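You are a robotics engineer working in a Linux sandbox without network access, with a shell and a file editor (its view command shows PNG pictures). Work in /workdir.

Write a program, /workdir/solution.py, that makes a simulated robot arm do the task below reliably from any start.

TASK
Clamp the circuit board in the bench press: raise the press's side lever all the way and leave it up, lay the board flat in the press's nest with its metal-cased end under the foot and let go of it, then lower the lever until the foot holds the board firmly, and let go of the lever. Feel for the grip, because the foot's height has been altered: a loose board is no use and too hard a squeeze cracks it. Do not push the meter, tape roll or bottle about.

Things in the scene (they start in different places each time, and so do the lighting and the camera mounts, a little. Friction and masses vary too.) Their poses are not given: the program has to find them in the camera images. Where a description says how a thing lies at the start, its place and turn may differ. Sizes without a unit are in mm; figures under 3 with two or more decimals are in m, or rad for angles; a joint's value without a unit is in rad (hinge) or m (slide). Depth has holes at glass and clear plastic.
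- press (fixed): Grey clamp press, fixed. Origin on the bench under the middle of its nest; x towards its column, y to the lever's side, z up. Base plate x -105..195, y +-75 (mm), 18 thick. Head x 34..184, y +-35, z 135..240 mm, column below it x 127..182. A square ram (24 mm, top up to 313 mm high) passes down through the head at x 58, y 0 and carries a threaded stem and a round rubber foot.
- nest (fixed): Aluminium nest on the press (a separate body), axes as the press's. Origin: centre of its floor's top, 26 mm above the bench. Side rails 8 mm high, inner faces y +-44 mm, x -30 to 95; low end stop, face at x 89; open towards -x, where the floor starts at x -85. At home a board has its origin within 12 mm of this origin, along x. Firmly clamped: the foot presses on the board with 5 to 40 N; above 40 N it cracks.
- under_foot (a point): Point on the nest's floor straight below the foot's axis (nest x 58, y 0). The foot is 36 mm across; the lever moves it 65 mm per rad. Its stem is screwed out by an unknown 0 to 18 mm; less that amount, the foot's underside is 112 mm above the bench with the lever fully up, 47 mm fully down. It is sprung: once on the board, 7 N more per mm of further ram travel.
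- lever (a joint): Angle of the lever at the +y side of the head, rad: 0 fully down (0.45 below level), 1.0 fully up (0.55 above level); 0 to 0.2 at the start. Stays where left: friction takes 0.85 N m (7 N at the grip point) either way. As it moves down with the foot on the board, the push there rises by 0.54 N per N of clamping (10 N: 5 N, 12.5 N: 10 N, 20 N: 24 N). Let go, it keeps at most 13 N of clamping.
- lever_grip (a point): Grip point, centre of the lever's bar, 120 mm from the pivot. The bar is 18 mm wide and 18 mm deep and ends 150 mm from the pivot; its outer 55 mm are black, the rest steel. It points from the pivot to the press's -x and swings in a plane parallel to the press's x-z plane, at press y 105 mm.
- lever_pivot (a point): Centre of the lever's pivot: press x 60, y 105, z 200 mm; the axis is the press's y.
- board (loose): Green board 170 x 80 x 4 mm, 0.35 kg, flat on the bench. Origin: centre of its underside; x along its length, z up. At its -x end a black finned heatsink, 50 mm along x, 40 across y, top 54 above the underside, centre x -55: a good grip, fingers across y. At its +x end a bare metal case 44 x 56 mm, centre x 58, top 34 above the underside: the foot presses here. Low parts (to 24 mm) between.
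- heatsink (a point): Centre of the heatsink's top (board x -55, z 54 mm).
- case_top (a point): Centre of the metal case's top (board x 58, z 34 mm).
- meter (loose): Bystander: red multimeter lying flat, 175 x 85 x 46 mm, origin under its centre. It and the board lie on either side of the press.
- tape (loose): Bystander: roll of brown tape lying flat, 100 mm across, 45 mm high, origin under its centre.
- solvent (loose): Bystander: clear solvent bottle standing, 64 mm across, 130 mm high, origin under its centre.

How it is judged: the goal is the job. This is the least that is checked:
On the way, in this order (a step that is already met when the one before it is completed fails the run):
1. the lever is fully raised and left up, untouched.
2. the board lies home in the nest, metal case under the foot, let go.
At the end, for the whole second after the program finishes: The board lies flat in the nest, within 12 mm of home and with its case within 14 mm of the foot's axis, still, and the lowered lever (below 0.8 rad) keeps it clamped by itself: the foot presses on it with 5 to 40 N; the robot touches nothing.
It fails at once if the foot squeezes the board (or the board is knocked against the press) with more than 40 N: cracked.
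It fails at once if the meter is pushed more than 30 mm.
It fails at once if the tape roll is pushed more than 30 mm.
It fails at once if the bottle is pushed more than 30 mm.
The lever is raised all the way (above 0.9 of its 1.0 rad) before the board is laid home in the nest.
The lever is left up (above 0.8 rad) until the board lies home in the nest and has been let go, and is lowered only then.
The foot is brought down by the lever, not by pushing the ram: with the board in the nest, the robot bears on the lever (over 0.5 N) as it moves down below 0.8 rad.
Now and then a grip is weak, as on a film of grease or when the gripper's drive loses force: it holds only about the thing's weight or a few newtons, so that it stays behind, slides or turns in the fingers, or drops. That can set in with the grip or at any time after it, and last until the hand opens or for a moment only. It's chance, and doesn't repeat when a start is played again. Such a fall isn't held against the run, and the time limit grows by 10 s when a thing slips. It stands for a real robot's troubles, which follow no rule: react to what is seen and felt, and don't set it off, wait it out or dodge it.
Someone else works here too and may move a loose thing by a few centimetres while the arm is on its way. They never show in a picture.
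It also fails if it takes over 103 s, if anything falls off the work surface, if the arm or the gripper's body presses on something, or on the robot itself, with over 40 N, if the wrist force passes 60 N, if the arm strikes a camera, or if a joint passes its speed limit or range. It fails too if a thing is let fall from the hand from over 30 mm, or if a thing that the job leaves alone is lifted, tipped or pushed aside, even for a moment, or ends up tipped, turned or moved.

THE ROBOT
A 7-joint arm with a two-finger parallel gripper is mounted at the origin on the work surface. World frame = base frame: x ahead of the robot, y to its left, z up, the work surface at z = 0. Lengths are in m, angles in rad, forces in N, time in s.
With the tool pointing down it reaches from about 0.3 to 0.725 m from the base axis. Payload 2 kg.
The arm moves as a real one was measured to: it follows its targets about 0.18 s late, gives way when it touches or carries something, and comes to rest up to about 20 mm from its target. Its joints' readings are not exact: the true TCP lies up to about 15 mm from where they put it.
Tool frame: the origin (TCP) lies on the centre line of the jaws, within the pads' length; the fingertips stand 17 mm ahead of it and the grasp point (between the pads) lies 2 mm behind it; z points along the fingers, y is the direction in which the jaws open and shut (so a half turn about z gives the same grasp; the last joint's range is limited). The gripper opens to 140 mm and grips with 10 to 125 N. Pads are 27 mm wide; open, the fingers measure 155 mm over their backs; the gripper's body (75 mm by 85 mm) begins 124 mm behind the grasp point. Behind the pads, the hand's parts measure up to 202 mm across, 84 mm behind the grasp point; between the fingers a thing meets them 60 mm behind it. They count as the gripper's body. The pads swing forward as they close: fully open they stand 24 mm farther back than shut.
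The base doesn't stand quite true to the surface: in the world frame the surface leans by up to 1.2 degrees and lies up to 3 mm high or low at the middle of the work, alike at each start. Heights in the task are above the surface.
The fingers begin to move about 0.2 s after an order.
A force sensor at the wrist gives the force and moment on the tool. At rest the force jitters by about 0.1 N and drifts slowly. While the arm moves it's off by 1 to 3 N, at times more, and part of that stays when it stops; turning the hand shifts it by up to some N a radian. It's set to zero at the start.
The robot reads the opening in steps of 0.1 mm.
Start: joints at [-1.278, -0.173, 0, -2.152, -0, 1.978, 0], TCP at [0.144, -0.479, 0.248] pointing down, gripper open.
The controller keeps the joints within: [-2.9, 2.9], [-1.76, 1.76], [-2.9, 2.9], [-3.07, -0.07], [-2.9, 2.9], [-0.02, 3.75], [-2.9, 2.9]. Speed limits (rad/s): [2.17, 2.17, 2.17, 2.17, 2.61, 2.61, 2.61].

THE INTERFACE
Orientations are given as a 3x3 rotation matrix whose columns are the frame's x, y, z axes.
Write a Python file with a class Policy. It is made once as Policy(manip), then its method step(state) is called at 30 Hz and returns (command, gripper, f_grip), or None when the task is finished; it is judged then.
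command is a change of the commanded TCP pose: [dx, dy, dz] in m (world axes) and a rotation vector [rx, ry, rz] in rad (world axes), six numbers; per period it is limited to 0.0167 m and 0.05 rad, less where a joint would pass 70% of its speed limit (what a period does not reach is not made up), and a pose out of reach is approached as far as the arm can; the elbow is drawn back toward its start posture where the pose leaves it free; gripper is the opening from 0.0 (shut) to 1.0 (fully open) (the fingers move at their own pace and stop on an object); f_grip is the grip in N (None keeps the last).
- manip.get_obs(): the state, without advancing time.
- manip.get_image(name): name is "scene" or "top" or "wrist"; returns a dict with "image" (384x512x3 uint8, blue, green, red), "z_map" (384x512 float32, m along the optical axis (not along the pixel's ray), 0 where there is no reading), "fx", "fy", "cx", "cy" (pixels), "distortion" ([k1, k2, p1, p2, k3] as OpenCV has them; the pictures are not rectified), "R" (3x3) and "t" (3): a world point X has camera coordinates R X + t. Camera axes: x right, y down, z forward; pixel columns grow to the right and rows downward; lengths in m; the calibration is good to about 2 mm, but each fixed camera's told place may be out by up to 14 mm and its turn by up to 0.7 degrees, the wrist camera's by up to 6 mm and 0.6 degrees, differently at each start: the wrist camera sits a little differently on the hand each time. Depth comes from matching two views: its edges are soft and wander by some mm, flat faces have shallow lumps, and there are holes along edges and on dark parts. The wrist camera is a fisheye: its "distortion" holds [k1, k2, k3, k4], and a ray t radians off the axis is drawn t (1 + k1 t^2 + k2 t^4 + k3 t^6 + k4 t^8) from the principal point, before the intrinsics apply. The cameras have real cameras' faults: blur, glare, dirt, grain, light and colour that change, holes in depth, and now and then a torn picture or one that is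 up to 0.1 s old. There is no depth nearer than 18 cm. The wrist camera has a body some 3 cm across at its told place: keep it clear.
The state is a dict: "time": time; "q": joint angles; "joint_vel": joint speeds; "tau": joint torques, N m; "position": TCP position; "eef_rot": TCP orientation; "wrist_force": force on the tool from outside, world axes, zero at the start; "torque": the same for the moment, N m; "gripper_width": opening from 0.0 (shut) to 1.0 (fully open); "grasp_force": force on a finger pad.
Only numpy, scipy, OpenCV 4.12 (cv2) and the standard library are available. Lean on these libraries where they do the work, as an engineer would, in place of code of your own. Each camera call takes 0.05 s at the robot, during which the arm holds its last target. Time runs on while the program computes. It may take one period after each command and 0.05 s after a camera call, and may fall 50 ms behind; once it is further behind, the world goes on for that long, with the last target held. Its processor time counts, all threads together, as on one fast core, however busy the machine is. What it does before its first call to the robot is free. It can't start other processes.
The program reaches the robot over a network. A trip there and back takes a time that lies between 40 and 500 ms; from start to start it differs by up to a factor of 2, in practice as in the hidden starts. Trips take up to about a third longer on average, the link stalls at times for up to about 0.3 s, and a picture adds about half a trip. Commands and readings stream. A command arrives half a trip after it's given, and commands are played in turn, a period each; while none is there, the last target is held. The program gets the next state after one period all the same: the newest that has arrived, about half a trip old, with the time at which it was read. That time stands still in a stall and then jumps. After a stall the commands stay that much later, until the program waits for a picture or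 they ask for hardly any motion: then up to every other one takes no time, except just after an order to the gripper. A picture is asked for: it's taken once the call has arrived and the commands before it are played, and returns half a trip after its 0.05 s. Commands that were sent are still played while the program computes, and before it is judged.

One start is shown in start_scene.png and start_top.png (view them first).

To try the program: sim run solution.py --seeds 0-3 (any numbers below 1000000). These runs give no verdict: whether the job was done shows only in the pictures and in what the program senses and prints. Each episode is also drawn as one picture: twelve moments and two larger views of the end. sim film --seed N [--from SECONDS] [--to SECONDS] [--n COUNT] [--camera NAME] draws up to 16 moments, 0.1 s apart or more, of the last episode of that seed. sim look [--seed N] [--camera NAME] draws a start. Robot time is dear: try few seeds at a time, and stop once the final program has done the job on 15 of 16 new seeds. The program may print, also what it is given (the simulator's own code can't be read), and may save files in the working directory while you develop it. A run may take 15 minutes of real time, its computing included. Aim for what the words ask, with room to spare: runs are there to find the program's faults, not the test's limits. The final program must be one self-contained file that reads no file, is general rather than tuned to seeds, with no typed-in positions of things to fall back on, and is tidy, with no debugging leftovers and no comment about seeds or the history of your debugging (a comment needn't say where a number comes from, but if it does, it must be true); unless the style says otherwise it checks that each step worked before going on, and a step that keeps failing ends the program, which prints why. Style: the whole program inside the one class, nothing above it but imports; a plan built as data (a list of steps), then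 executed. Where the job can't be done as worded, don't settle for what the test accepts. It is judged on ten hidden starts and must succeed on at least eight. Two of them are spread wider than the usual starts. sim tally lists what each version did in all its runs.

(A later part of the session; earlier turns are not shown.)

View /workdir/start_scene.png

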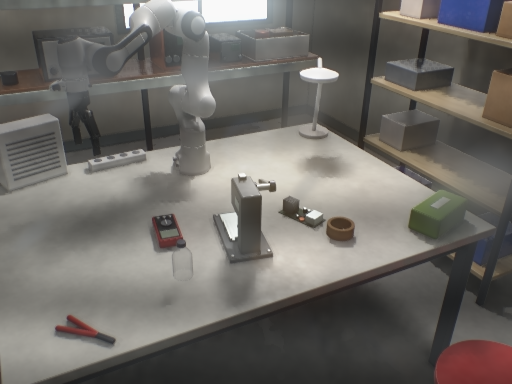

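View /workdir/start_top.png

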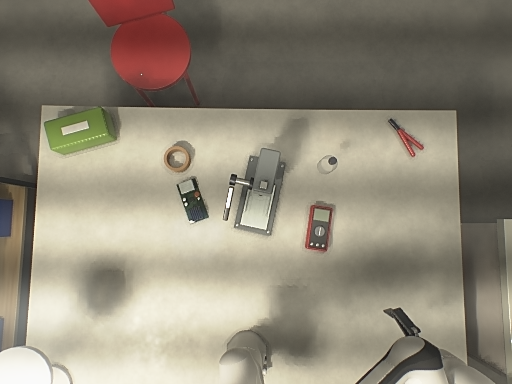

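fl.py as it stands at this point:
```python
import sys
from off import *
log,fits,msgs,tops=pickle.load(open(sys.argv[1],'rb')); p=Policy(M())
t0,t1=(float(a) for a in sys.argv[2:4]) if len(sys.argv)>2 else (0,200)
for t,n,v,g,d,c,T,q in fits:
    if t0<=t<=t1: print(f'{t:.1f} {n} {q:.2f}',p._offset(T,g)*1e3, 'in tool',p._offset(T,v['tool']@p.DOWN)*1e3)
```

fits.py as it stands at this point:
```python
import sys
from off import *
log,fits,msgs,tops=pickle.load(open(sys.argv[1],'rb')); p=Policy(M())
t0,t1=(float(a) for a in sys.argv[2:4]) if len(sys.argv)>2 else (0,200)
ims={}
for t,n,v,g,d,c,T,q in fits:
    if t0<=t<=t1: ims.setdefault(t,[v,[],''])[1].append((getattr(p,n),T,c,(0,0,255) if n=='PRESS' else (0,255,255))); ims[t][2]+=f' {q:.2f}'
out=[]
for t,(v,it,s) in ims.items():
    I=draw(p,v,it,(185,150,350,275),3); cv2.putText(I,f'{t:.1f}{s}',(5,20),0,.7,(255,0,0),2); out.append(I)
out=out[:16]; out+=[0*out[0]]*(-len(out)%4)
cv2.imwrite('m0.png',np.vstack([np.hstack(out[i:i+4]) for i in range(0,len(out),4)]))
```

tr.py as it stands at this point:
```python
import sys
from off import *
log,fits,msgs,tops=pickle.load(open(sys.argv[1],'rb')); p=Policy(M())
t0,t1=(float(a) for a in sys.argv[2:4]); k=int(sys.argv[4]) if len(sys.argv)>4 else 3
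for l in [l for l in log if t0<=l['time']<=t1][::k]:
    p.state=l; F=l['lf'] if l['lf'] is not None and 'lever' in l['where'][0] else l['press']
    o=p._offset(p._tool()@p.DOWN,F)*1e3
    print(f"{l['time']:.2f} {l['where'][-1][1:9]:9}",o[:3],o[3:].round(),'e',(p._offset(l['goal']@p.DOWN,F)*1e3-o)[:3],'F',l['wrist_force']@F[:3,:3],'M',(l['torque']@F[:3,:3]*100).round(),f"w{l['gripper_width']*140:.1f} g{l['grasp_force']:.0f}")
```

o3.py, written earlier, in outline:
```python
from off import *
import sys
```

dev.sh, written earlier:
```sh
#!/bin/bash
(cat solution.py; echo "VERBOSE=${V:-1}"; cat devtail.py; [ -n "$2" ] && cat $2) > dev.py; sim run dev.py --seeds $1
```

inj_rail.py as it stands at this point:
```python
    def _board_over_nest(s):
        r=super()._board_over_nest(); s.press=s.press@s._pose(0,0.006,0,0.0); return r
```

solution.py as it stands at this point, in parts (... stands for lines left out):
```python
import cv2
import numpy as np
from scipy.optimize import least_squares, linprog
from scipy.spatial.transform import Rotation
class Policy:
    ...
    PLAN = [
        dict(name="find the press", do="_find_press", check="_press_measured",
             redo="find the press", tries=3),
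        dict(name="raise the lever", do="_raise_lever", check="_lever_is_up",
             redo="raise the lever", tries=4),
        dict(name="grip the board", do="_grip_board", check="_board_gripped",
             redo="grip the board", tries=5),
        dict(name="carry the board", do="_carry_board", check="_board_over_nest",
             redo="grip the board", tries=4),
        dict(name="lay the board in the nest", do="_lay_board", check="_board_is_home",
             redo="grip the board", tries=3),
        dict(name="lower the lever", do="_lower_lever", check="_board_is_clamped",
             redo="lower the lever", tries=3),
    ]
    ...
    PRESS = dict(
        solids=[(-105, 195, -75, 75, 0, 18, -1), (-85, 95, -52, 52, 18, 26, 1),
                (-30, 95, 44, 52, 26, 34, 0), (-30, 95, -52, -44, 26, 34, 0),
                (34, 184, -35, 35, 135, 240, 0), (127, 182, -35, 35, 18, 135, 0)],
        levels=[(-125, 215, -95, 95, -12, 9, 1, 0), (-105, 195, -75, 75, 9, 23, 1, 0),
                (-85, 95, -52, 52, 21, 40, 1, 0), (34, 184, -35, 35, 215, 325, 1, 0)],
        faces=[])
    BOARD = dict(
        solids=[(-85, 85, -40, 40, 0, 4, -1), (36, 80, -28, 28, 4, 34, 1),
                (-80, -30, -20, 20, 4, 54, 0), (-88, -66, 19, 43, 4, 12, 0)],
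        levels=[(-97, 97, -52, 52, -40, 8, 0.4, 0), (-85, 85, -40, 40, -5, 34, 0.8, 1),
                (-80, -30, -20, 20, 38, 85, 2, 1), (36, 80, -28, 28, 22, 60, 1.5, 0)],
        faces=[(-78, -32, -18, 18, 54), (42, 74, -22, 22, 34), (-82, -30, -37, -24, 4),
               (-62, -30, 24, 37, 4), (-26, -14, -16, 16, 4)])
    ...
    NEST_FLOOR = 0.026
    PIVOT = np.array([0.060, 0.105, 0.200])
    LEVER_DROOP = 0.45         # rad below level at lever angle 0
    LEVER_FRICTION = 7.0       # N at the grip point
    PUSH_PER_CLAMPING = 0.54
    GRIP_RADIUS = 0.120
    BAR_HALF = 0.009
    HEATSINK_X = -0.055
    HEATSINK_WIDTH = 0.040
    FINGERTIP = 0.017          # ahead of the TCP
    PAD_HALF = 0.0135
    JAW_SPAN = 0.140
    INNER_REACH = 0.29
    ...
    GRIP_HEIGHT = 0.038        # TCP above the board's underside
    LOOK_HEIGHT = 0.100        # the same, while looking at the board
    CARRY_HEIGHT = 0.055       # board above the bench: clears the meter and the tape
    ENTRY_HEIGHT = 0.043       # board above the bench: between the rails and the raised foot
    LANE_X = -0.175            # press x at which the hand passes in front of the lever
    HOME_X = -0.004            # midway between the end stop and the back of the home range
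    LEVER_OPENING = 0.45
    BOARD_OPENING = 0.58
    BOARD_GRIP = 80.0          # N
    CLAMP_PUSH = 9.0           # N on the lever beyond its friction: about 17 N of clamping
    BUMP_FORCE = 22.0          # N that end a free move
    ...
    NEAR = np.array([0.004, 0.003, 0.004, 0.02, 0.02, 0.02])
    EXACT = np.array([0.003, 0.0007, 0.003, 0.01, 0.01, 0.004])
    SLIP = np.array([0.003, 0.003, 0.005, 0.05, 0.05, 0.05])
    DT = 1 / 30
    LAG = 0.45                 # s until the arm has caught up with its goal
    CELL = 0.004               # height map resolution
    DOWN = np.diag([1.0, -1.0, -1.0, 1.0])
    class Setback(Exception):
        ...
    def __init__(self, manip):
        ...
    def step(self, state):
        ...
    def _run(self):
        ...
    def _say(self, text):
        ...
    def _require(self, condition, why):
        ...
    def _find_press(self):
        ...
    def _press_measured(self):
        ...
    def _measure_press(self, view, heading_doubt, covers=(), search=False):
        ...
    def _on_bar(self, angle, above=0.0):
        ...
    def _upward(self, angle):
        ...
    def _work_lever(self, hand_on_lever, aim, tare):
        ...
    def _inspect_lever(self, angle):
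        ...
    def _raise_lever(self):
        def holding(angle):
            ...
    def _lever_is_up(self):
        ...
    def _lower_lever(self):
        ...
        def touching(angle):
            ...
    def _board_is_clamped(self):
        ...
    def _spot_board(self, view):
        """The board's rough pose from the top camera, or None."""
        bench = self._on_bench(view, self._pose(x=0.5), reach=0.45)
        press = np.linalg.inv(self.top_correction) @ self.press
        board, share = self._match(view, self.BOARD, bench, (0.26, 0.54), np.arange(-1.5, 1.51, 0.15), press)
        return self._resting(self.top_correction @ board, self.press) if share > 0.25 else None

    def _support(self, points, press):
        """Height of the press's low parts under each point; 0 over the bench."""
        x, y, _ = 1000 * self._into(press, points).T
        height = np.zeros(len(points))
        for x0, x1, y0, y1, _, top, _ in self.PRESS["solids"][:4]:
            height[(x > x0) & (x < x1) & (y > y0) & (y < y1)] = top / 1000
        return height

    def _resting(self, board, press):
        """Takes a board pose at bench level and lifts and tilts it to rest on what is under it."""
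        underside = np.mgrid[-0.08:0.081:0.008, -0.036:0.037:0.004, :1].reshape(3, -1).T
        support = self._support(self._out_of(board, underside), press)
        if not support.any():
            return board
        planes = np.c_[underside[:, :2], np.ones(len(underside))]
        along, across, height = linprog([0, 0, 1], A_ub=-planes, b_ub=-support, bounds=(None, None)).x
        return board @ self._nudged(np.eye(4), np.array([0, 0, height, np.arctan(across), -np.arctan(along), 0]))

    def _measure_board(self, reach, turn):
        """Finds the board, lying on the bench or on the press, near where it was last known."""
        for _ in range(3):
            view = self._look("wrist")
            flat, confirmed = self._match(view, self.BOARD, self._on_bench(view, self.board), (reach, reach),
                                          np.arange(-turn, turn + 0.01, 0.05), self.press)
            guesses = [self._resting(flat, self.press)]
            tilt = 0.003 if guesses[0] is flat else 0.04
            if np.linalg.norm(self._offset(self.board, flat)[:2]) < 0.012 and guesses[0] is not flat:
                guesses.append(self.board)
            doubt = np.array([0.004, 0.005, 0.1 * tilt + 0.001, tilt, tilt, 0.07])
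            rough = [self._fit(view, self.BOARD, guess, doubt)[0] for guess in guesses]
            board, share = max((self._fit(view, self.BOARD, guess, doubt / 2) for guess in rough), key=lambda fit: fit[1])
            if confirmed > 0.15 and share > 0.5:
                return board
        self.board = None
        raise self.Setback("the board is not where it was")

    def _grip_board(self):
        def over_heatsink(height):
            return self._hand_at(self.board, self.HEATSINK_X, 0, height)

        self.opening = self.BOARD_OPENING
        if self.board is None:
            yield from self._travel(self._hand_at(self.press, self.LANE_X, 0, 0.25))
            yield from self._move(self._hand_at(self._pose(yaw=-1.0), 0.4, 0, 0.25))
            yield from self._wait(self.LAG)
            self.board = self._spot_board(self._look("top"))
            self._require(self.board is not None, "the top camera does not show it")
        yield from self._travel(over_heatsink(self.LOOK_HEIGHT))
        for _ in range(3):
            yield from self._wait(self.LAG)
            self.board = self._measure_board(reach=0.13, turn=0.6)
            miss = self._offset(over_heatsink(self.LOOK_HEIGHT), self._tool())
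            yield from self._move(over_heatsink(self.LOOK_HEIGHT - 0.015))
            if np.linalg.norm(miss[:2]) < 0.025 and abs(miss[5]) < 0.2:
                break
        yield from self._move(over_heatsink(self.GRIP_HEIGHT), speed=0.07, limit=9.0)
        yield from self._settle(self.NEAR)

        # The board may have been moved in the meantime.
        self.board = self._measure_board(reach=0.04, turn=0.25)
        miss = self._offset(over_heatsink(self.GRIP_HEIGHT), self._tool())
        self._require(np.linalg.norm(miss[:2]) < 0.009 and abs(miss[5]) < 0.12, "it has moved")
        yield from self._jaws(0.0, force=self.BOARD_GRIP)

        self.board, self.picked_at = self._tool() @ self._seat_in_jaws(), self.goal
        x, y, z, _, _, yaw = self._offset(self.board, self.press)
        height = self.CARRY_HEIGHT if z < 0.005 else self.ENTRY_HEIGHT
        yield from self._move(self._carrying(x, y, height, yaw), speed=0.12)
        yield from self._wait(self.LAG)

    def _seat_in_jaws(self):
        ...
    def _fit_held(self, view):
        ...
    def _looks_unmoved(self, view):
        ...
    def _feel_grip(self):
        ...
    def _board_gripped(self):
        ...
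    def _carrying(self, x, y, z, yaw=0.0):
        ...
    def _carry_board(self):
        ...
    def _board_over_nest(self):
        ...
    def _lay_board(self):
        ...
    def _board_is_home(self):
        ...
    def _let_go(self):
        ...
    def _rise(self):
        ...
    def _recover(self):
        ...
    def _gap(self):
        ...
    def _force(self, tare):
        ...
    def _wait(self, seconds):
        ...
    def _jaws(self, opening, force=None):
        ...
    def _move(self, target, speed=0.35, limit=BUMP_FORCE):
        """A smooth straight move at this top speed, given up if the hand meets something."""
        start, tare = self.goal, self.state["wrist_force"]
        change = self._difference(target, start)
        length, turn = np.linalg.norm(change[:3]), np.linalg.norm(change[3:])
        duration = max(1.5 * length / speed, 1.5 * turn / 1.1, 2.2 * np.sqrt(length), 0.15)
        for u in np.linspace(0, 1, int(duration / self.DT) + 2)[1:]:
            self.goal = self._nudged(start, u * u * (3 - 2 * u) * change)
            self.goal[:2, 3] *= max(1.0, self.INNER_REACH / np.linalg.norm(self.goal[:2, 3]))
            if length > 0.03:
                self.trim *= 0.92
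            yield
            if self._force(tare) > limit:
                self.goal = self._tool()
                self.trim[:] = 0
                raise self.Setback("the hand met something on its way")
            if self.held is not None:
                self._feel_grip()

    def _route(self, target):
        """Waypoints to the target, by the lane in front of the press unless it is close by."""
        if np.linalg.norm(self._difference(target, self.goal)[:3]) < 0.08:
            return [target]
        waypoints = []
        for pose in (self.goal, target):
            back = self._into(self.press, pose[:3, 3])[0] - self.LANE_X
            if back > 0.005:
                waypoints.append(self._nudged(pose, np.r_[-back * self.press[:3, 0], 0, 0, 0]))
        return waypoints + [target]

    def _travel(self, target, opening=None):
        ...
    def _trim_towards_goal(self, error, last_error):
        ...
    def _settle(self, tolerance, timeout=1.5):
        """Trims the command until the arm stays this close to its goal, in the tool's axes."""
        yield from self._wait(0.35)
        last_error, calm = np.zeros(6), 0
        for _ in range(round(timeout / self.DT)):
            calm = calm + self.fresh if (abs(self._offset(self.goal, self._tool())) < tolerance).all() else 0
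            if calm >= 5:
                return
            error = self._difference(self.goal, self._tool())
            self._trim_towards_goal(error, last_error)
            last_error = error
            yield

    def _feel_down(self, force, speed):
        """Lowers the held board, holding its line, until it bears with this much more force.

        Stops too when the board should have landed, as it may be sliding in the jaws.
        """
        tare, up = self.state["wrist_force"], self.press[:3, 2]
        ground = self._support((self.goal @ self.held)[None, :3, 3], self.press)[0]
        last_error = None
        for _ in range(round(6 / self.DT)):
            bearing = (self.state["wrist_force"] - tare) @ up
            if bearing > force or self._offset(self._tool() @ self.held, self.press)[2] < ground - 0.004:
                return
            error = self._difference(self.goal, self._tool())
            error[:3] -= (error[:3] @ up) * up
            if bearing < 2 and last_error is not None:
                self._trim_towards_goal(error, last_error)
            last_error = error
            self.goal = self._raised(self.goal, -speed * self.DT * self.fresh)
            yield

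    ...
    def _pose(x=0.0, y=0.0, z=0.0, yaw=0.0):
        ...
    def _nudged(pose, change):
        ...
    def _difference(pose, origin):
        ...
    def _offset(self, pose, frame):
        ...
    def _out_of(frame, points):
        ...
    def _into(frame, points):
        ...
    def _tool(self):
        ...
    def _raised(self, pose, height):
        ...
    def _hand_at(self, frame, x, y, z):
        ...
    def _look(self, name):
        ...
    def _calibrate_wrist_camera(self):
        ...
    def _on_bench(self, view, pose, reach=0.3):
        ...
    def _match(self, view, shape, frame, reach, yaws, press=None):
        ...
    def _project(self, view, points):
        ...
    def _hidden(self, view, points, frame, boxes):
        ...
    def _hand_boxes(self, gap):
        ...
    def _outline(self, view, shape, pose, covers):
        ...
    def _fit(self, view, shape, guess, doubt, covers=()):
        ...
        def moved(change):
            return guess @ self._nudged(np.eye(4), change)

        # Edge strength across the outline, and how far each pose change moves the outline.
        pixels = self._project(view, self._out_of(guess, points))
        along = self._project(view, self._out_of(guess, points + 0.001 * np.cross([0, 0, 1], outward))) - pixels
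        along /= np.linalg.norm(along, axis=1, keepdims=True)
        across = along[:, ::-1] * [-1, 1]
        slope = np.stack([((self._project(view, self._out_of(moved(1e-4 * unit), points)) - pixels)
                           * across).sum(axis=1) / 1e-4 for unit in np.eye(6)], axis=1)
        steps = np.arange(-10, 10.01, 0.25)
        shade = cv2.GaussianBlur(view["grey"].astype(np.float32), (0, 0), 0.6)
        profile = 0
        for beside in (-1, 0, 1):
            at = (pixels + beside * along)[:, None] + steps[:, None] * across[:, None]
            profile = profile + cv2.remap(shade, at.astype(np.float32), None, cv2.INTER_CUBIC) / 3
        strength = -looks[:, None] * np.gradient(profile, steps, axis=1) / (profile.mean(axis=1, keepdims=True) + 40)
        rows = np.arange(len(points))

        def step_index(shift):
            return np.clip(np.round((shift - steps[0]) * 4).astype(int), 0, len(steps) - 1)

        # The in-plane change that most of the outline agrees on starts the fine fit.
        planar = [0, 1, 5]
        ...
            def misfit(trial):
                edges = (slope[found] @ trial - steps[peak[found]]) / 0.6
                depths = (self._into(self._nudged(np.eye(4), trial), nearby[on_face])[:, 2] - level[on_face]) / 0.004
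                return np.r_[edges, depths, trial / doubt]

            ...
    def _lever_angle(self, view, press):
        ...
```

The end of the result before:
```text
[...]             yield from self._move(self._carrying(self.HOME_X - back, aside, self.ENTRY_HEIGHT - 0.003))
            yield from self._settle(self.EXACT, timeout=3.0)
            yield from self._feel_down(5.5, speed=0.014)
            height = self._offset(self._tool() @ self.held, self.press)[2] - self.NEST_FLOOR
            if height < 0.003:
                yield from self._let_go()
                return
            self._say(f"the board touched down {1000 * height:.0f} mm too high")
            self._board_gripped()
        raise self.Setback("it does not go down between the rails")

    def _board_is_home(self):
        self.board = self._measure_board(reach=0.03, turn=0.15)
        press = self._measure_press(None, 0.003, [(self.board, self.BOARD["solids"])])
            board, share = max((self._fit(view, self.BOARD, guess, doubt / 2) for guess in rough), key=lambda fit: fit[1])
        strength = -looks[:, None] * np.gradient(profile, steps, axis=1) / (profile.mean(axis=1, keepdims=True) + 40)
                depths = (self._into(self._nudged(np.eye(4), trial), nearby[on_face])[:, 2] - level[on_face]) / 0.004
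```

```bash
cd /workdir; python3 - <<'E'
s=open('solution.py').read()
def rep(a,b):
    global s
    assert s.count(a)==1,(a,s.count(a)); s=s.replace(a,b)
def between(a,b,t):
    global s
    i=s.index(a); j=s.index(b,i); s=s[:i]+t+s[j:]
rep("""        return self._resting(self.top_correction @ board, self.press) if share > 0.25 else None
""","""        board = self.top_correction @ board
        return self._raised(board, self._ground(board)) if share > 0.25 else None
""")
rep("""    def _resting(self""","""    def _ground(self, pose):
        return self._support(pose[None, :3, 3], self.press)[0]

    def _resting(self""")
between("    def _resting(self","        planes =",'''    def _resting(self, board):
        """A board pose at bench level, lifted and tilted to rest on the press; None if clear of it."""
        underside = np.mgrid[-0.08:0.081:0.008, -0.036:0.037:0.004, :1].reshape(3, -1).T
        support = self._support(self._out_of(board, underside), self.press)
        if not support.any():
            return None
''')
between("            guesses = [self._resting","            if confirmed > 0.15",'''            resting = self._resting(flat)
            guesses, tilt = ([flat], 0.003) if resting is None else ([resting], 0.04)
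            if resting is not None and not self._ground(flat):
                guesses.append(flat)
            if resting is not None and np.linalg.norm(self._offset(self.board, flat)[:2]) < 0.012:
                guesses.append(self.board)
            doubt = np.array([0.004, 0.005, 0.1 * tilt + 0.001, tilt, tilt, 0.07])
            rough = [self._fit(view, self.BOARD, guess, doubt)[0] for guess in guesses]
            fits = [self._fit(view, self.BOARD, guess, doubt / 2) for guess in rough]
            board, share = max(fits, key=lambda fit: fit[1])
''')
rep("""        x, y, z, _, _, yaw = self._offset(self.board, self.press)
        height = self.CARRY_HEIGHT if z < 0.005 else self.ENTRY_HEIGHT
""","""        x, y, _, _, _, yaw = self._offset(self.board, self.press)
        height = self.ENTRY_HEIGHT if self._ground(self.board) else self.CARRY_HEIGHT
""")
rep("self._support((self.goal @ self.held)[None, :3, 3], self.press)[0]","self._ground(self.goal @ self.held)")
between("            if self._force(tare) > limit:","    def _route",'''            self._guard(tare, limit)

    def _guard(self, tare, limit):
        """Stops the arm if it meets something or the grip on the board fails."""
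        if self._force(tare) > limit:
            self.goal = self._tool()
            self.trim[:] = 0
            raise self.Setback("the hand met something on its way")
        if self.held is not None:
            self._feel_grip()

''')
rep("""        last_error, calm = np.zeros(6), 0
""","""        tare, last_error, calm = self.state["wrist_force"], np.zeros(6), 0
""")
rep("""            last_error = error
            yield

    def _feel_down""","""            last_error = error
            yield
            self._guard(tare, 12.0)

    def _feel_down""")
rep("""        strength = -looks[:, None] * np.gradient(profile, steps, axis=1) / (profile.mean(axis=1, keepdims=True) + 40)
""","""        brightness = profile.mean(axis=1, keepdims=True) + 40
        strength = -looks[:, None] * np.gradient(profile, steps, axis=1) / brightness
""")
rep("""                depths = (self._into(self._nudged(np.eye(4), trial), nearby[on_face])[:, 2] - level[on_face]) / 0.004
                return np.r_[edges, depths, trial / doubt]""","""                depths = self._into(self._nudged(np.eye(4), trial), nearby[on_face])[:, 2] - level[on_face]
                return np.r_[edges, depths / 0.004, trial / doubt]""")
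open('solution.py','w').write(s)
E
sed -i 's/0,0.006,0,0.0/0,0.008,0,0.0/' inj_rail.py
cat >> inj_rail.py <<'E'
    def _lower_lever(s):
        yield from super()._lower_lever()
        print('   first',s.lever,s.clamping)
        for k in range(3):
            yield from s._wait(2.5); print('   later',np.mean([s._lever_angle(s._look('wrist'),s.lever_frame) for _ in range(3)]))
        yield from super()._lower_lever()
E
V=0 ./dev.sh 14 inj_rail.py; V=0 ./dev.sh 3,24,34
```

```text
seed 14: ran (70.96 s, 1.07 s of it while the program computed)
  peaks (forces smoothed over 0.04 s; joint_speed as a share of its limit): {'wrist_N': 21.62, 'joint_speed': 0.61}
  printed:
    data/d_14986992.pkl
       top match 0.54
       top match 0.6
    [  3.6 s] find the press: it stands at x 0.541, y 0.034
    [ 15.0 s] raise the lever: it is at 1.01 rad
    [ 24.1 s] grip the board: it hangs level, with the jaws 38 mm apart
    [ 29.7 s] carry the board: it hangs 18 mm over the nest
    [ 33.1 s] the board touched down 8 mm too high
    [ 36.6 s] the board touched down 7 mm too high
       release err [-0.4 -0.4 19.1  1.6 -4.1  0.4] board [-5.5 -3.9 26.2 -1.6 -4.1  0.4]
    [ 43.5 s] lay the board in the nest: it lies -3 mm along, 4 mm across and -2 mm up from home
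       first 0.18315902863037659 22.7095620356405
       later 0.18543683269663278
       later 0.18483407325419177
       later 0.18487915741453606
    [ 69.5 s] lower the lever: pressed to 20 N, let go, and it stays at 0.21 rad
seed 14 drawn, picture: /workdir/pics/film_27_14.png
1 run
seed 3: ran (54.43 s, 1.25 s of it while the program computed)
  peaks (forces smoothed over 0.04 s; joint_speed as a share of its limit): {'wrist_N': 22.51, 'joint_speed': 0.48}; upsets: ['board was moved 25 mm at 6.8 s']
  printed:
    data/d_15056110.pkl
       top match 0.52
       top match 0.64
    [  3.2 s] find the press: it stands at x 0.529, y -0.002
    [ 14.4 s] raise the lever: it is at 1.01 rad
    [ 22.6 s] could not grip the board: the grip has gone weak
       release err [-1.7 -0.3 13.5  0.4 -6.1 -3. ] board [  72.5  246.9   -4.5    2.1   -8.6 -118. ]
    [ 30.8 s] grip the board: it hangs level, with the jaws 37 mm apart
    [ 37.0 s] carry the board: it hangs 18 mm over the nest
       release err [-1.2 -0.1 16.4  0.3 -7.1  0.2] board [-2.7 -0.1 26.  -0.3 -7.1  0.2]
    [ 42.7 s] lay the board in the nest: it lies 4 mm along, -0 mm across and -1 mm up from home
    [ 53.0 s] lower the lever: pressed to 20 N, let go, and it stays at 0.29 rad
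seed 24: ran (47.2 s, 1.08 s of it while the program computed)
  peaks (forces smoothed over 0.04 s; joint_speed as a share of its limit): {'wrist_N': 17.38, 'joint_speed': 0.5}; upsets: ['board was moved 35 mm at 6.8 s']
  printed:
    data/d_15056069.pkl
       top match 0.55
       top match 0.56
    [  3.5 s] find the press: it stands at x 0.551, y 0.020
    [ 14.0 s] raise the lever: it is at 1.02 rad
    [ 23.3 s] grip the board: it hangs level, with the jaws 38 mm apart
    [ 28.6 s] carry the board: it hangs 17 mm over the nest
       release err [-1.2  0.3 15.8 -0.9 -2.5 -1. ] board [-2.7  0.2 26.5  0.9 -2.5 -1. ]
    [ 35.8 s] lay the board in the nest: it lies -4 mm along, 3 mm across and 2 mm up from home
    [ 45.8 s] lower the lever: pressed to 20 N, let go, and it stays at 0.38 rad
seed 34: ran (47.95 s, 1.0 s of it while the program computed)
  peaks (forces smoothed over 0.04 s; joint_speed as a share of its limit): {'wrist_N': 22.19, 'joint_speed': 0.47}
  printed:
    data/d_15056280.pkl
       top match 0.56
       top match 0.65
    [  3.4 s] find the press: it stands at x 0.525, y 0.004
    [ 14.7 s] raise the lever: it is at 1.00 rad
    [ 23.4 s] grip the board: it hangs level, with the jaws 37 mm apart
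    [ 29.9 s] carry the board: it hangs 18 mm over the nest
       release err [ 0.   0.  12.2  0.4 -4.8  0.4] board [-3.9  0.  25.9 -0.4 -4.8  0.4]
    [ 35.4 s] lay the board in the nest: it lies -3 mm along, -0 mm across and -0 mm up from home
    [ 46.5 s] lower the lever: pressed to 24 N, let go, and it stays at 0.16 rad
seed 3 drawn, picture: /workdir/pics/film_30_3.png
seed 24 drawn, picture: /workdir/pics/film_30_24.png
seed 34 drawn, picture: /workdir/pics/film_30_34.png
3 run
```

```bash
cd /workdir; python3 fl.py data/d_15056110.pkl 29 43; python3 fl.py data/d_15056069.pkl 21 36; python3 fits.py data/d_15056110.pkl 36.5 43; cp m0.png m1.png;  python3 fits.py data/d_15056069.pkl 28.2 36; python3 -c "
import cv2,numpy as np
cv2.imwrite('m0.png',np.vstack([cv2.imread('m1.png'),cv2.imread('m0.png')]))"; python3 tr.py data/d_15056069.pkl 28.6 35 6
```

View /workdir/m0.png

```text
29.4 BOARD 1.00 [ 0.8  0.1  0.3 -0.6  3.2  0.9] in tool [ 53.3   0.1 -37.8  -0.6   3.2   0.9]
36.6 PRESS 0.67 [-9.4  3.3  0.2 -0.   0.1  0.3] in tool [ 47.9   4.2 -81.8   1.4   0.2   0.9]
36.8 PRESS 0.68 [-9.1  3.4  0.1 -0.   0.   0.3] in tool [ 48.2   4.2 -81.9   1.4   0.2   0.8]
37.0 PRESS 0.77 [-10.    3.4   0.1  -0.    0.    0.6] in tool [ 47.3   4.2 -81.9   1.3  -0.2   1.1]
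42.4 BOARD 0.91 [ -0.6  -1.4   1.2  -5.4 -23.1  -1.6] in tool [ 45.3  -1.9 -84.9  -7.7  -2.3  -1.3]
42.4 BOARD 0.92 [ -0.6  -1.4   1.3  -6.2 -18.3  -1. ] in tool [ 45.4  -1.8 -84.8  -8.4  -4.7  -0.7]
42.4 BOARD 0.92 [ 0.1  0.  -0.1 -0.2  2.2  2.6] in tool [ 45.4  -1.8 -85.   -7.9  -0.1   1.2]
42.4 BOARD 0.92 [-0.   0.  -0.   0.   1.4  0.6] in tool [ 45.4  -1.8 -84.8  -8.4  -3.3  -0.1]
42.7 PRESS 0.76 [-7.2 -1.1  2.2 -0.1  0.1  1.3] in tool [  41.1   -1.5 -109.8   -2.3   21.1    1.3]
21.9 BOARD 1.00 [ 1.3  0.1  0.6  1.1 -7.5  2.3] in tool [ 54.    0.1 -38.1   1.1  -7.5   2.3]
28.3 PRESS 0.69 [-3.2  4.3  0.   0.  -0.1  1.3] in tool [ 52.8   5.2 -82.1   0.3  10.1   2.3]
28.4 PRESS 0.65 [-3.3  4.4  0.1  0.   0.   1.5] in tool [ 52.8   5.1 -82.    0.5  10.4   2.3]
28.6 PRESS 0.64 [-3.3  4.4  0.   0.   0.   2.1] in tool [ 52.7   5.1 -82.    0.3  10.1   3. ]
35.5 BOARD 0.71 [ -5.5  -2.2   2.4  14.9 -37.7   6.8] in tool [ 41.7  -3.4 -85.5   9.8 -17.2   7.1]
35.5 BOARD 0.69 [ -5.5  -1.9   1.8  12.4 -35.7   9.5] in tool [ 41.7  -3.2 -85.5   8.8 -17.9   9.8]
35.5 BOARD 0.61 [ 0.5  3.7 -0.5 -2.2 10.  69. ] in tool [ 42.2   0.3 -86.    7.   -7.5  76.1]
35.5 BOARD 0.61 [ 0.3  3.4 -0.6 -0.5 10.9 66.4] in tool [ 42.    0.2 -86.    7.7  -7.3  76.3]
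35.8 PRESS 0.79 [-3.2 -1.2  0.1  0.1  0.  -5.5] in tool [  46.2   -2.8 -113.9   -5.2   20.    -4. ]
28.65 move      [-53.6  -5.   81.4] [ -0. -10.  -2.] e [-2.3  1.6 -0.4] F [-0.3  0.2 -3.2] M [-6. 15.  0.] w37.7 g80
28.86 wait      [-53.6  -4.9  81.4] [ -0. -10.  -2.] e [-4.4  4.8 -2.7] F [-0.2 -0.1 -3.1] M [-8. 15.  0.] w37.7 g80
29.06 wait      [-54.2  -1.8  80.3] [-0. -8.  4.] e [-3.8  1.7 -1.6] F [-0.1  0.4 -3. ] M [-3. 15.  1.] w37.7 g80
29.26 settle    [-54.9   0.1  79. ] [-0. -5.  8.] e [-3.1 -0.2 -0.3] F [-0.3  0.  -3.2] M [-3. 13.  1.] w37.7 g80
29.46 settle    [-55.   -0.5  78.9] [-0. -5.  7.] e [-3.1  0.4 -0.2] F [ 0.1 -0.2 -3.2] M [-6. 11. -0.] w37.7 g80
29.66 settle    [-55.   -0.8  78.9] [-0. -5.  6.] e [-3.1  0.7 -0.2] F [-0.  -0.  -3.3] M [-5. 11. -0.] w37.7 g80
29.86 settle    [-55.   -0.8  78.9] [-0. -5.  6.] e [-3.   0.7 -0.2] F [-0.1  0.2 -3.4] M [-5. 12.  1.] w37.7 g80
30.06 settle    [-55.   -0.5  78.9] [ 0. -5.  6.] e [-3.   0.3 -0.2] F [-0.   0.1 -3.4] M [-6. 12. -2.] w37.7 g80
30.26 settle    [-55.2  -0.2  78.9] [ 0. -5.  6.] e [-2.9  0.  -0.1] F [-0.1  0.1 -3.1] M [-4. 12.  0.] w37.7 g80
30.46 settle    [-55.9  -0.2  78.7] [ 1. -2.  6.] e [-2.2  0.   0. ] F [-0.3 -0.1 -3. ] M [-6. 12.  2.] w37.7 g80
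30.66 settle    [-56.5  -0.3  78.5] [ 1. -0.  6.] e [-1.5  0.2  0.2] F [-0.3  0.1 -2.9] M [-6. 13.  1.] w37.7 g80
30.85 settle    [-56.9  -0.3  78.2] [1. 0. 6.] e [-1.2  0.2  0.5] F [-0.1 -0.1 -2.9] M [-7. 12. -0.] w37.7 g80
31.06 settle    [-57.2  -0.2  78. ] [1. 1. 6.] e [-0.8  0.1  0.7] F [ 0.1 -0.2 -3. ] M [-6. 12.  0.] w37.7 g80
31.26 settle    [-57.4  -0.1  77.9] [1. 1. 6.] e [-0.6  0.   0.8] F [ 0.   0.1 -3.3] M [-6. 11. -0.] w37.7 g80
31.46 settle    [-57.4  -0.   77.9] [1. 1. 4.] e [-0.6 -0.1  0.8] F [ 0.  -0.1 -3.2] M [-6. 11.  2.] w37.7 g80
31.66 feel_dow  [-57.4   0.1  77.8] [1. 1. 1.] e [-0.6 -0.3 -0.5] F [-0.2 -0.1 -3.2] M [-5. 13.  1.] w37.7 g80
31.86 feel_dow  [-57.4   0.2  77.8] [1. 1. 0.] e [-0.6 -0.3 -3.3] F [-0.1 -0.1 -3.1] M [-6. 10.  0.] w37.7 g80
32.06 feel_dow  [-58.3   0.2  77.2] [1. 3. 0.] e [ 0.3 -0.3 -5.5] F [-0.1 -0.1 -3. ] M [-5. 10.  1.] w37.7 g80
32.26 feel_dow  [-60.6   0.1  75.6] [ 1.  7. -0.] e [ 2.5 -0.2 -6.7] F [ 0.1  0.2 -3.1] M [-6.  9. -0.] w37.7 g80
32.46 feel_dow  [-62.6   0.   74.1] [ 1. 10. -0.] e [ 4.6 -0.1 -8. ] F [-0.3 -0.1 -3. ] M [-5.  9.  0.] w37.7 g80
32.66 feel_dow  [-63.7   0.   72.9] [ 1. 13. -0.] e [ 5.7 -0.1 -9.6] F [-0.2 -0.1 -2.9] M [-7.  7.  1.] w37.7 g80
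32.85 feel_dow  [-63.6   0.   70.7] [ 1. 14. -0.] e [  5.5  -0.1 -10.2] F [-0.6 -0.1 -3.1] M [-6.  8.  1.] w37.7 g80
33.06 feel_dow  [-60.9   0.1  67.6] [ 1.  8. -0.] e [ 2.9 -0.2 -9.9] F [-0.3  0.3 -3. ] M [-5. 10. -0.] w37.7 g80
33.26 feel_dow  [-57.8   0.1  65.3] [ 1.  0. -1.] e [ -0.2  -0.2 -10.4] F [-0.4  0.1 -1.9] M [-10.   2.  -1.] w37.7 g80
33.45 feel_dow  [-56.9   0.1  65.2] [ 1. -2. -1.] e [ -1.1  -0.2 -13.1] F [-0.8  0.3  0.2] M [-17.  31.  -3.] w37.7 g80
33.65 feel_dow  [-56.8   0.1  65.1] [ 1. -2. -1.] e [ -1.2  -0.2 -15.8] F [-1.1  0.2  2.2] M [-24.  43.  -2.] w37.7 g81
33.85 jaws      [-56.6   0.1  65.1] [ 1. -3. -1.] e [-1.4 -0.2  0. ] F [-1.4  0.3  4.1] M [-31.  62.  -4.] w37.7 g81
34.06 jaws      [-56.4   0.1  65.2] [ 1. -4. -2.] e [-1.6 -0.2 -0.1] F [-0.1  0.1 -1.3] M [-18.  14.   0.] w37.7 g80
34.26 move      [-55.8   0.2  66.3] [ 1. -6. -2.] e [-2.3 -0.3 -0.8] F [-0.2  0.1  0.2] M [-6. -1. -1.] w78.6 g0
34.45 move      [-55.4   0.3  67.1] [ 1. -8. -2.] e [-2.7 -0.4 13.3] F [ 0.1 -0.2  0.1] M [-6.  0.  1.] w81.2 g0
34.66 move      [-55.3   0.3  67.3] [ 1. -8. -2.] e [-2.7 -0.4 35.8] F [-0.3 -0.2 -0.3] M [-8.  1.  2.] w81.2 g0
34.86 move      [-52.5   0.5  74.4] [  2. -16.  -2.] e [-5.5 -0.6 40.4] F [-0.2 -0.3 -0.9] M [-6.  2.  1.] w81.2 g0
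```

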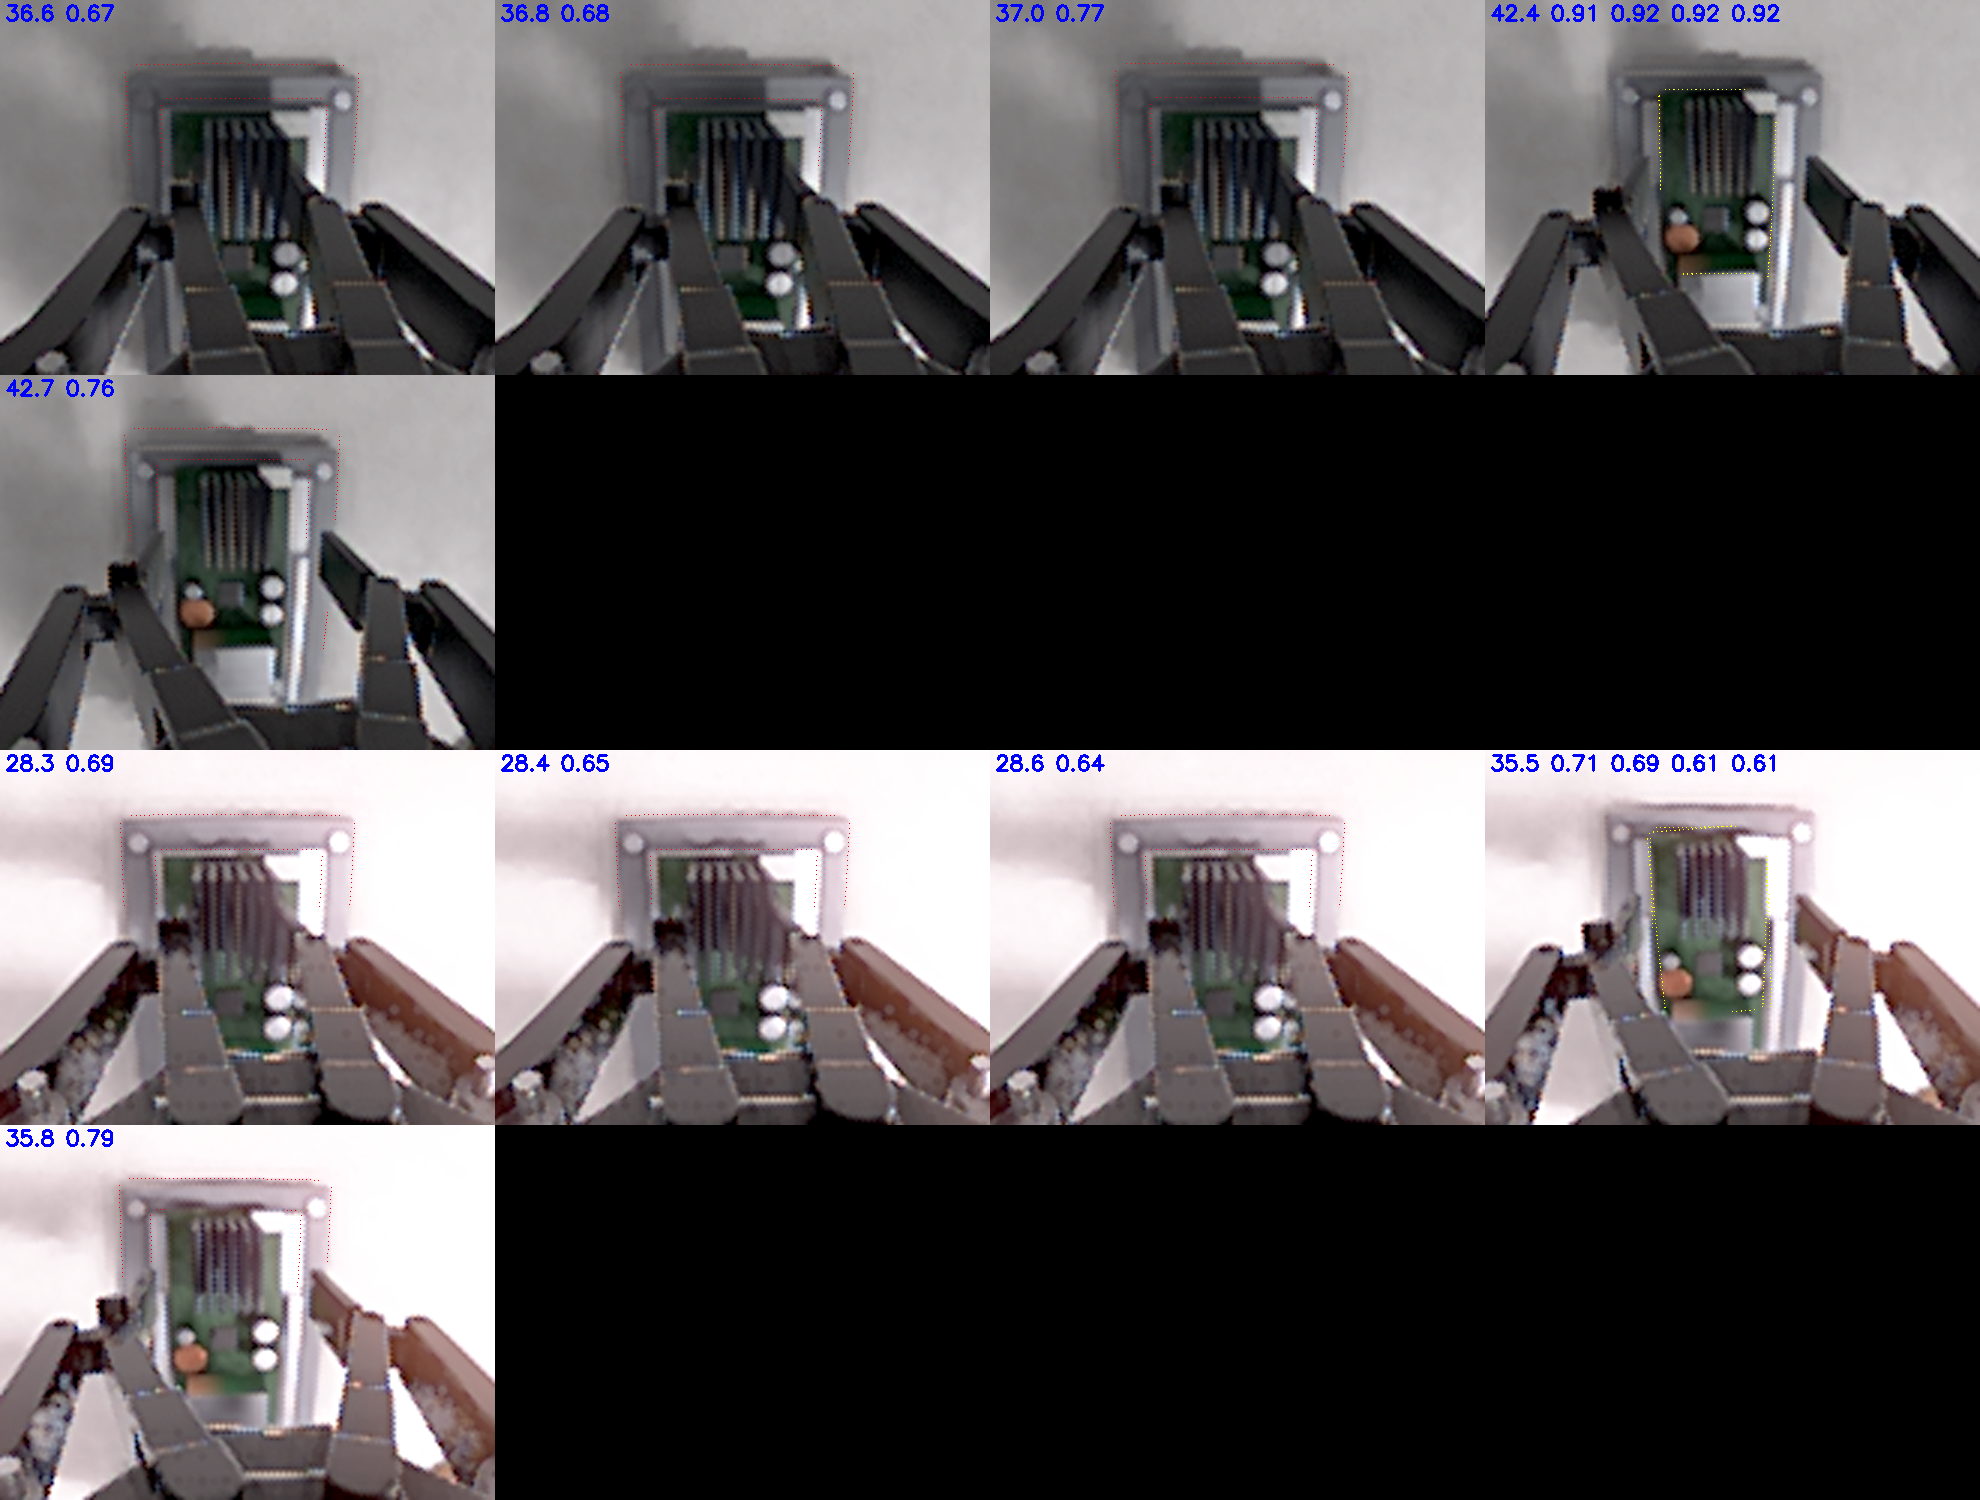

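```bash
cd /workdir; cat > o6.py <<'E'
from o3 import *
for f in sorted(glob.glob('data/d_*'))[2:]:
    log,fits,msgs,tops=pickle.load(open(f,'rb')); p=Policy(M()); r=[]
    for x in fits:
        if x[1]!='PRESS' or x[7]<.4: continue
        v=pts(p,x[2]); X,Y,Z=p._into(x[6],v['points']).T*1e3
        m=(abs(X+105)<15)&(abs(Y)<65)&(abs(Z-9)<5)
        r.append(f"{ {.02:'a',.005:'l',.001:'H',.003:'f'}[x[4][5]]}{np.median(X[m])+105:+.1f}({m.sum()})")
    print(f[7:15],*r)
E
python3 o6.py 2>/dev/null
```

```text
13962550 a+0.7(52) l-1.9(47) l-3.6(45) f-2.5(59) f-2.4(50) f-5.8(46) l-0.5(43) l-1.0(41)
13962553 a-0.5(42) l-0.3(48) l-0.1(34) f-0.8(67) f-1.0(60) f-0.1(36) l-0.9(38)
14082439 a+0.9(51) l-0.4(42) l-0.1(51) H-2.1(78) H+0.5(62) f-2.2(63) l-0.7(40)
14082533 a+1.2(43) l-0.2(41) l+1.9(31) H-2.5(64) H-2.9(45) f-4.7(41) l-0.1(45)
14082580 a-0.2(57) l+0.2(35) l+2.4(31) H-0.7(53) H-1.0(57) f-0.2(29) l+0.7(39)
14082653 a-0.4(48) l+0.2(43) l-0.1(35) H-0.3(63) H-0.5(72) f+0.5(52) l-2.5(42)
14122595 a+1.1(50) l-0.1(43) l+1.7(33) H-0.7(60) H-0.8(62) f-3.0(71) l+0.1(41)
14124279 a+0.2(49) l+0.7(47) l-0.8(22) H-0.7(70) H-0.7(83) f-0.5(46) l+1.0(40)
14124896 a+1.6(56) l+1.1(51) l+1.5(53) H+3.3(44) H+0.2(72) f+3.6(51) l+2.6(42)
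14126527 a+0.9(52) l-0.1(46) l+0.5(42) H-0.6(76) H-0.7(71) f+0.9(39) l+0.1(42)
14289637 a+3.3(53) l+6.3(46) l+1.6(40) H+1.0(69) H+2.0(64) H+5.4(59) f+6.1(42) l+3.0(33)
14334994 a+3.0(53) l+4.2(22) l+1.9(31)
14384180 a+0.7(49) l+0.9(45) l+0.8(44) H+0.5(77) H+0.5(73) H+0.6(73) f-0.7(61) l+0.7(34)
14597320 a+3.3(41) l+5.5(45) l+1.6(37) H+5.0(70) H+6.2(64) H-3.8(73) f+5.6(64) l+5.6(42)
14641650 a+3.0(53) l+3.3(41) l+4.1(39) H+2.4(62) H+2.6(54) H+2.5(66) f+5.6(57) l+1.3(37)
14701875 a+0.3(47) l-0.0(43) l+2.4(47) H+1.2(35) H+1.3(37) H+0.9(38) f-0.2(59) l+0.9(40)
14762952 a+0.3(44) l-1.7(45) l+3.5(36) H+0.5(45) H+1.2(52) H+0.2(50) f-2.8(81) l-2.2(45)
14986992 a+5.6(55) l+4.6(54) l+1.6(37) H+7.5(55) H+7.7(64) H+12.6(59) f+7.5(68) l+8.8(45) l+1.2(31)
15056069 a+0.9(43) l+0.4(43) l+2.2(42) H+1.1(50) H+1.0(64) H+1.1(53) f+3.4(50) l-0.9(42)
15056110 a+6.3(87) l+2.9(31) l+1.0(52) H+5.8(65) H+5.6(67) H+6.4(63) f+13.7(69) l-0.6(32)
15056280 a+1.1(49) l+7.4(35) l+1.7(42) H+4.5(59) H+4.3(58) H+4.2(58) f+5.6(61) l+1.0(28)
```

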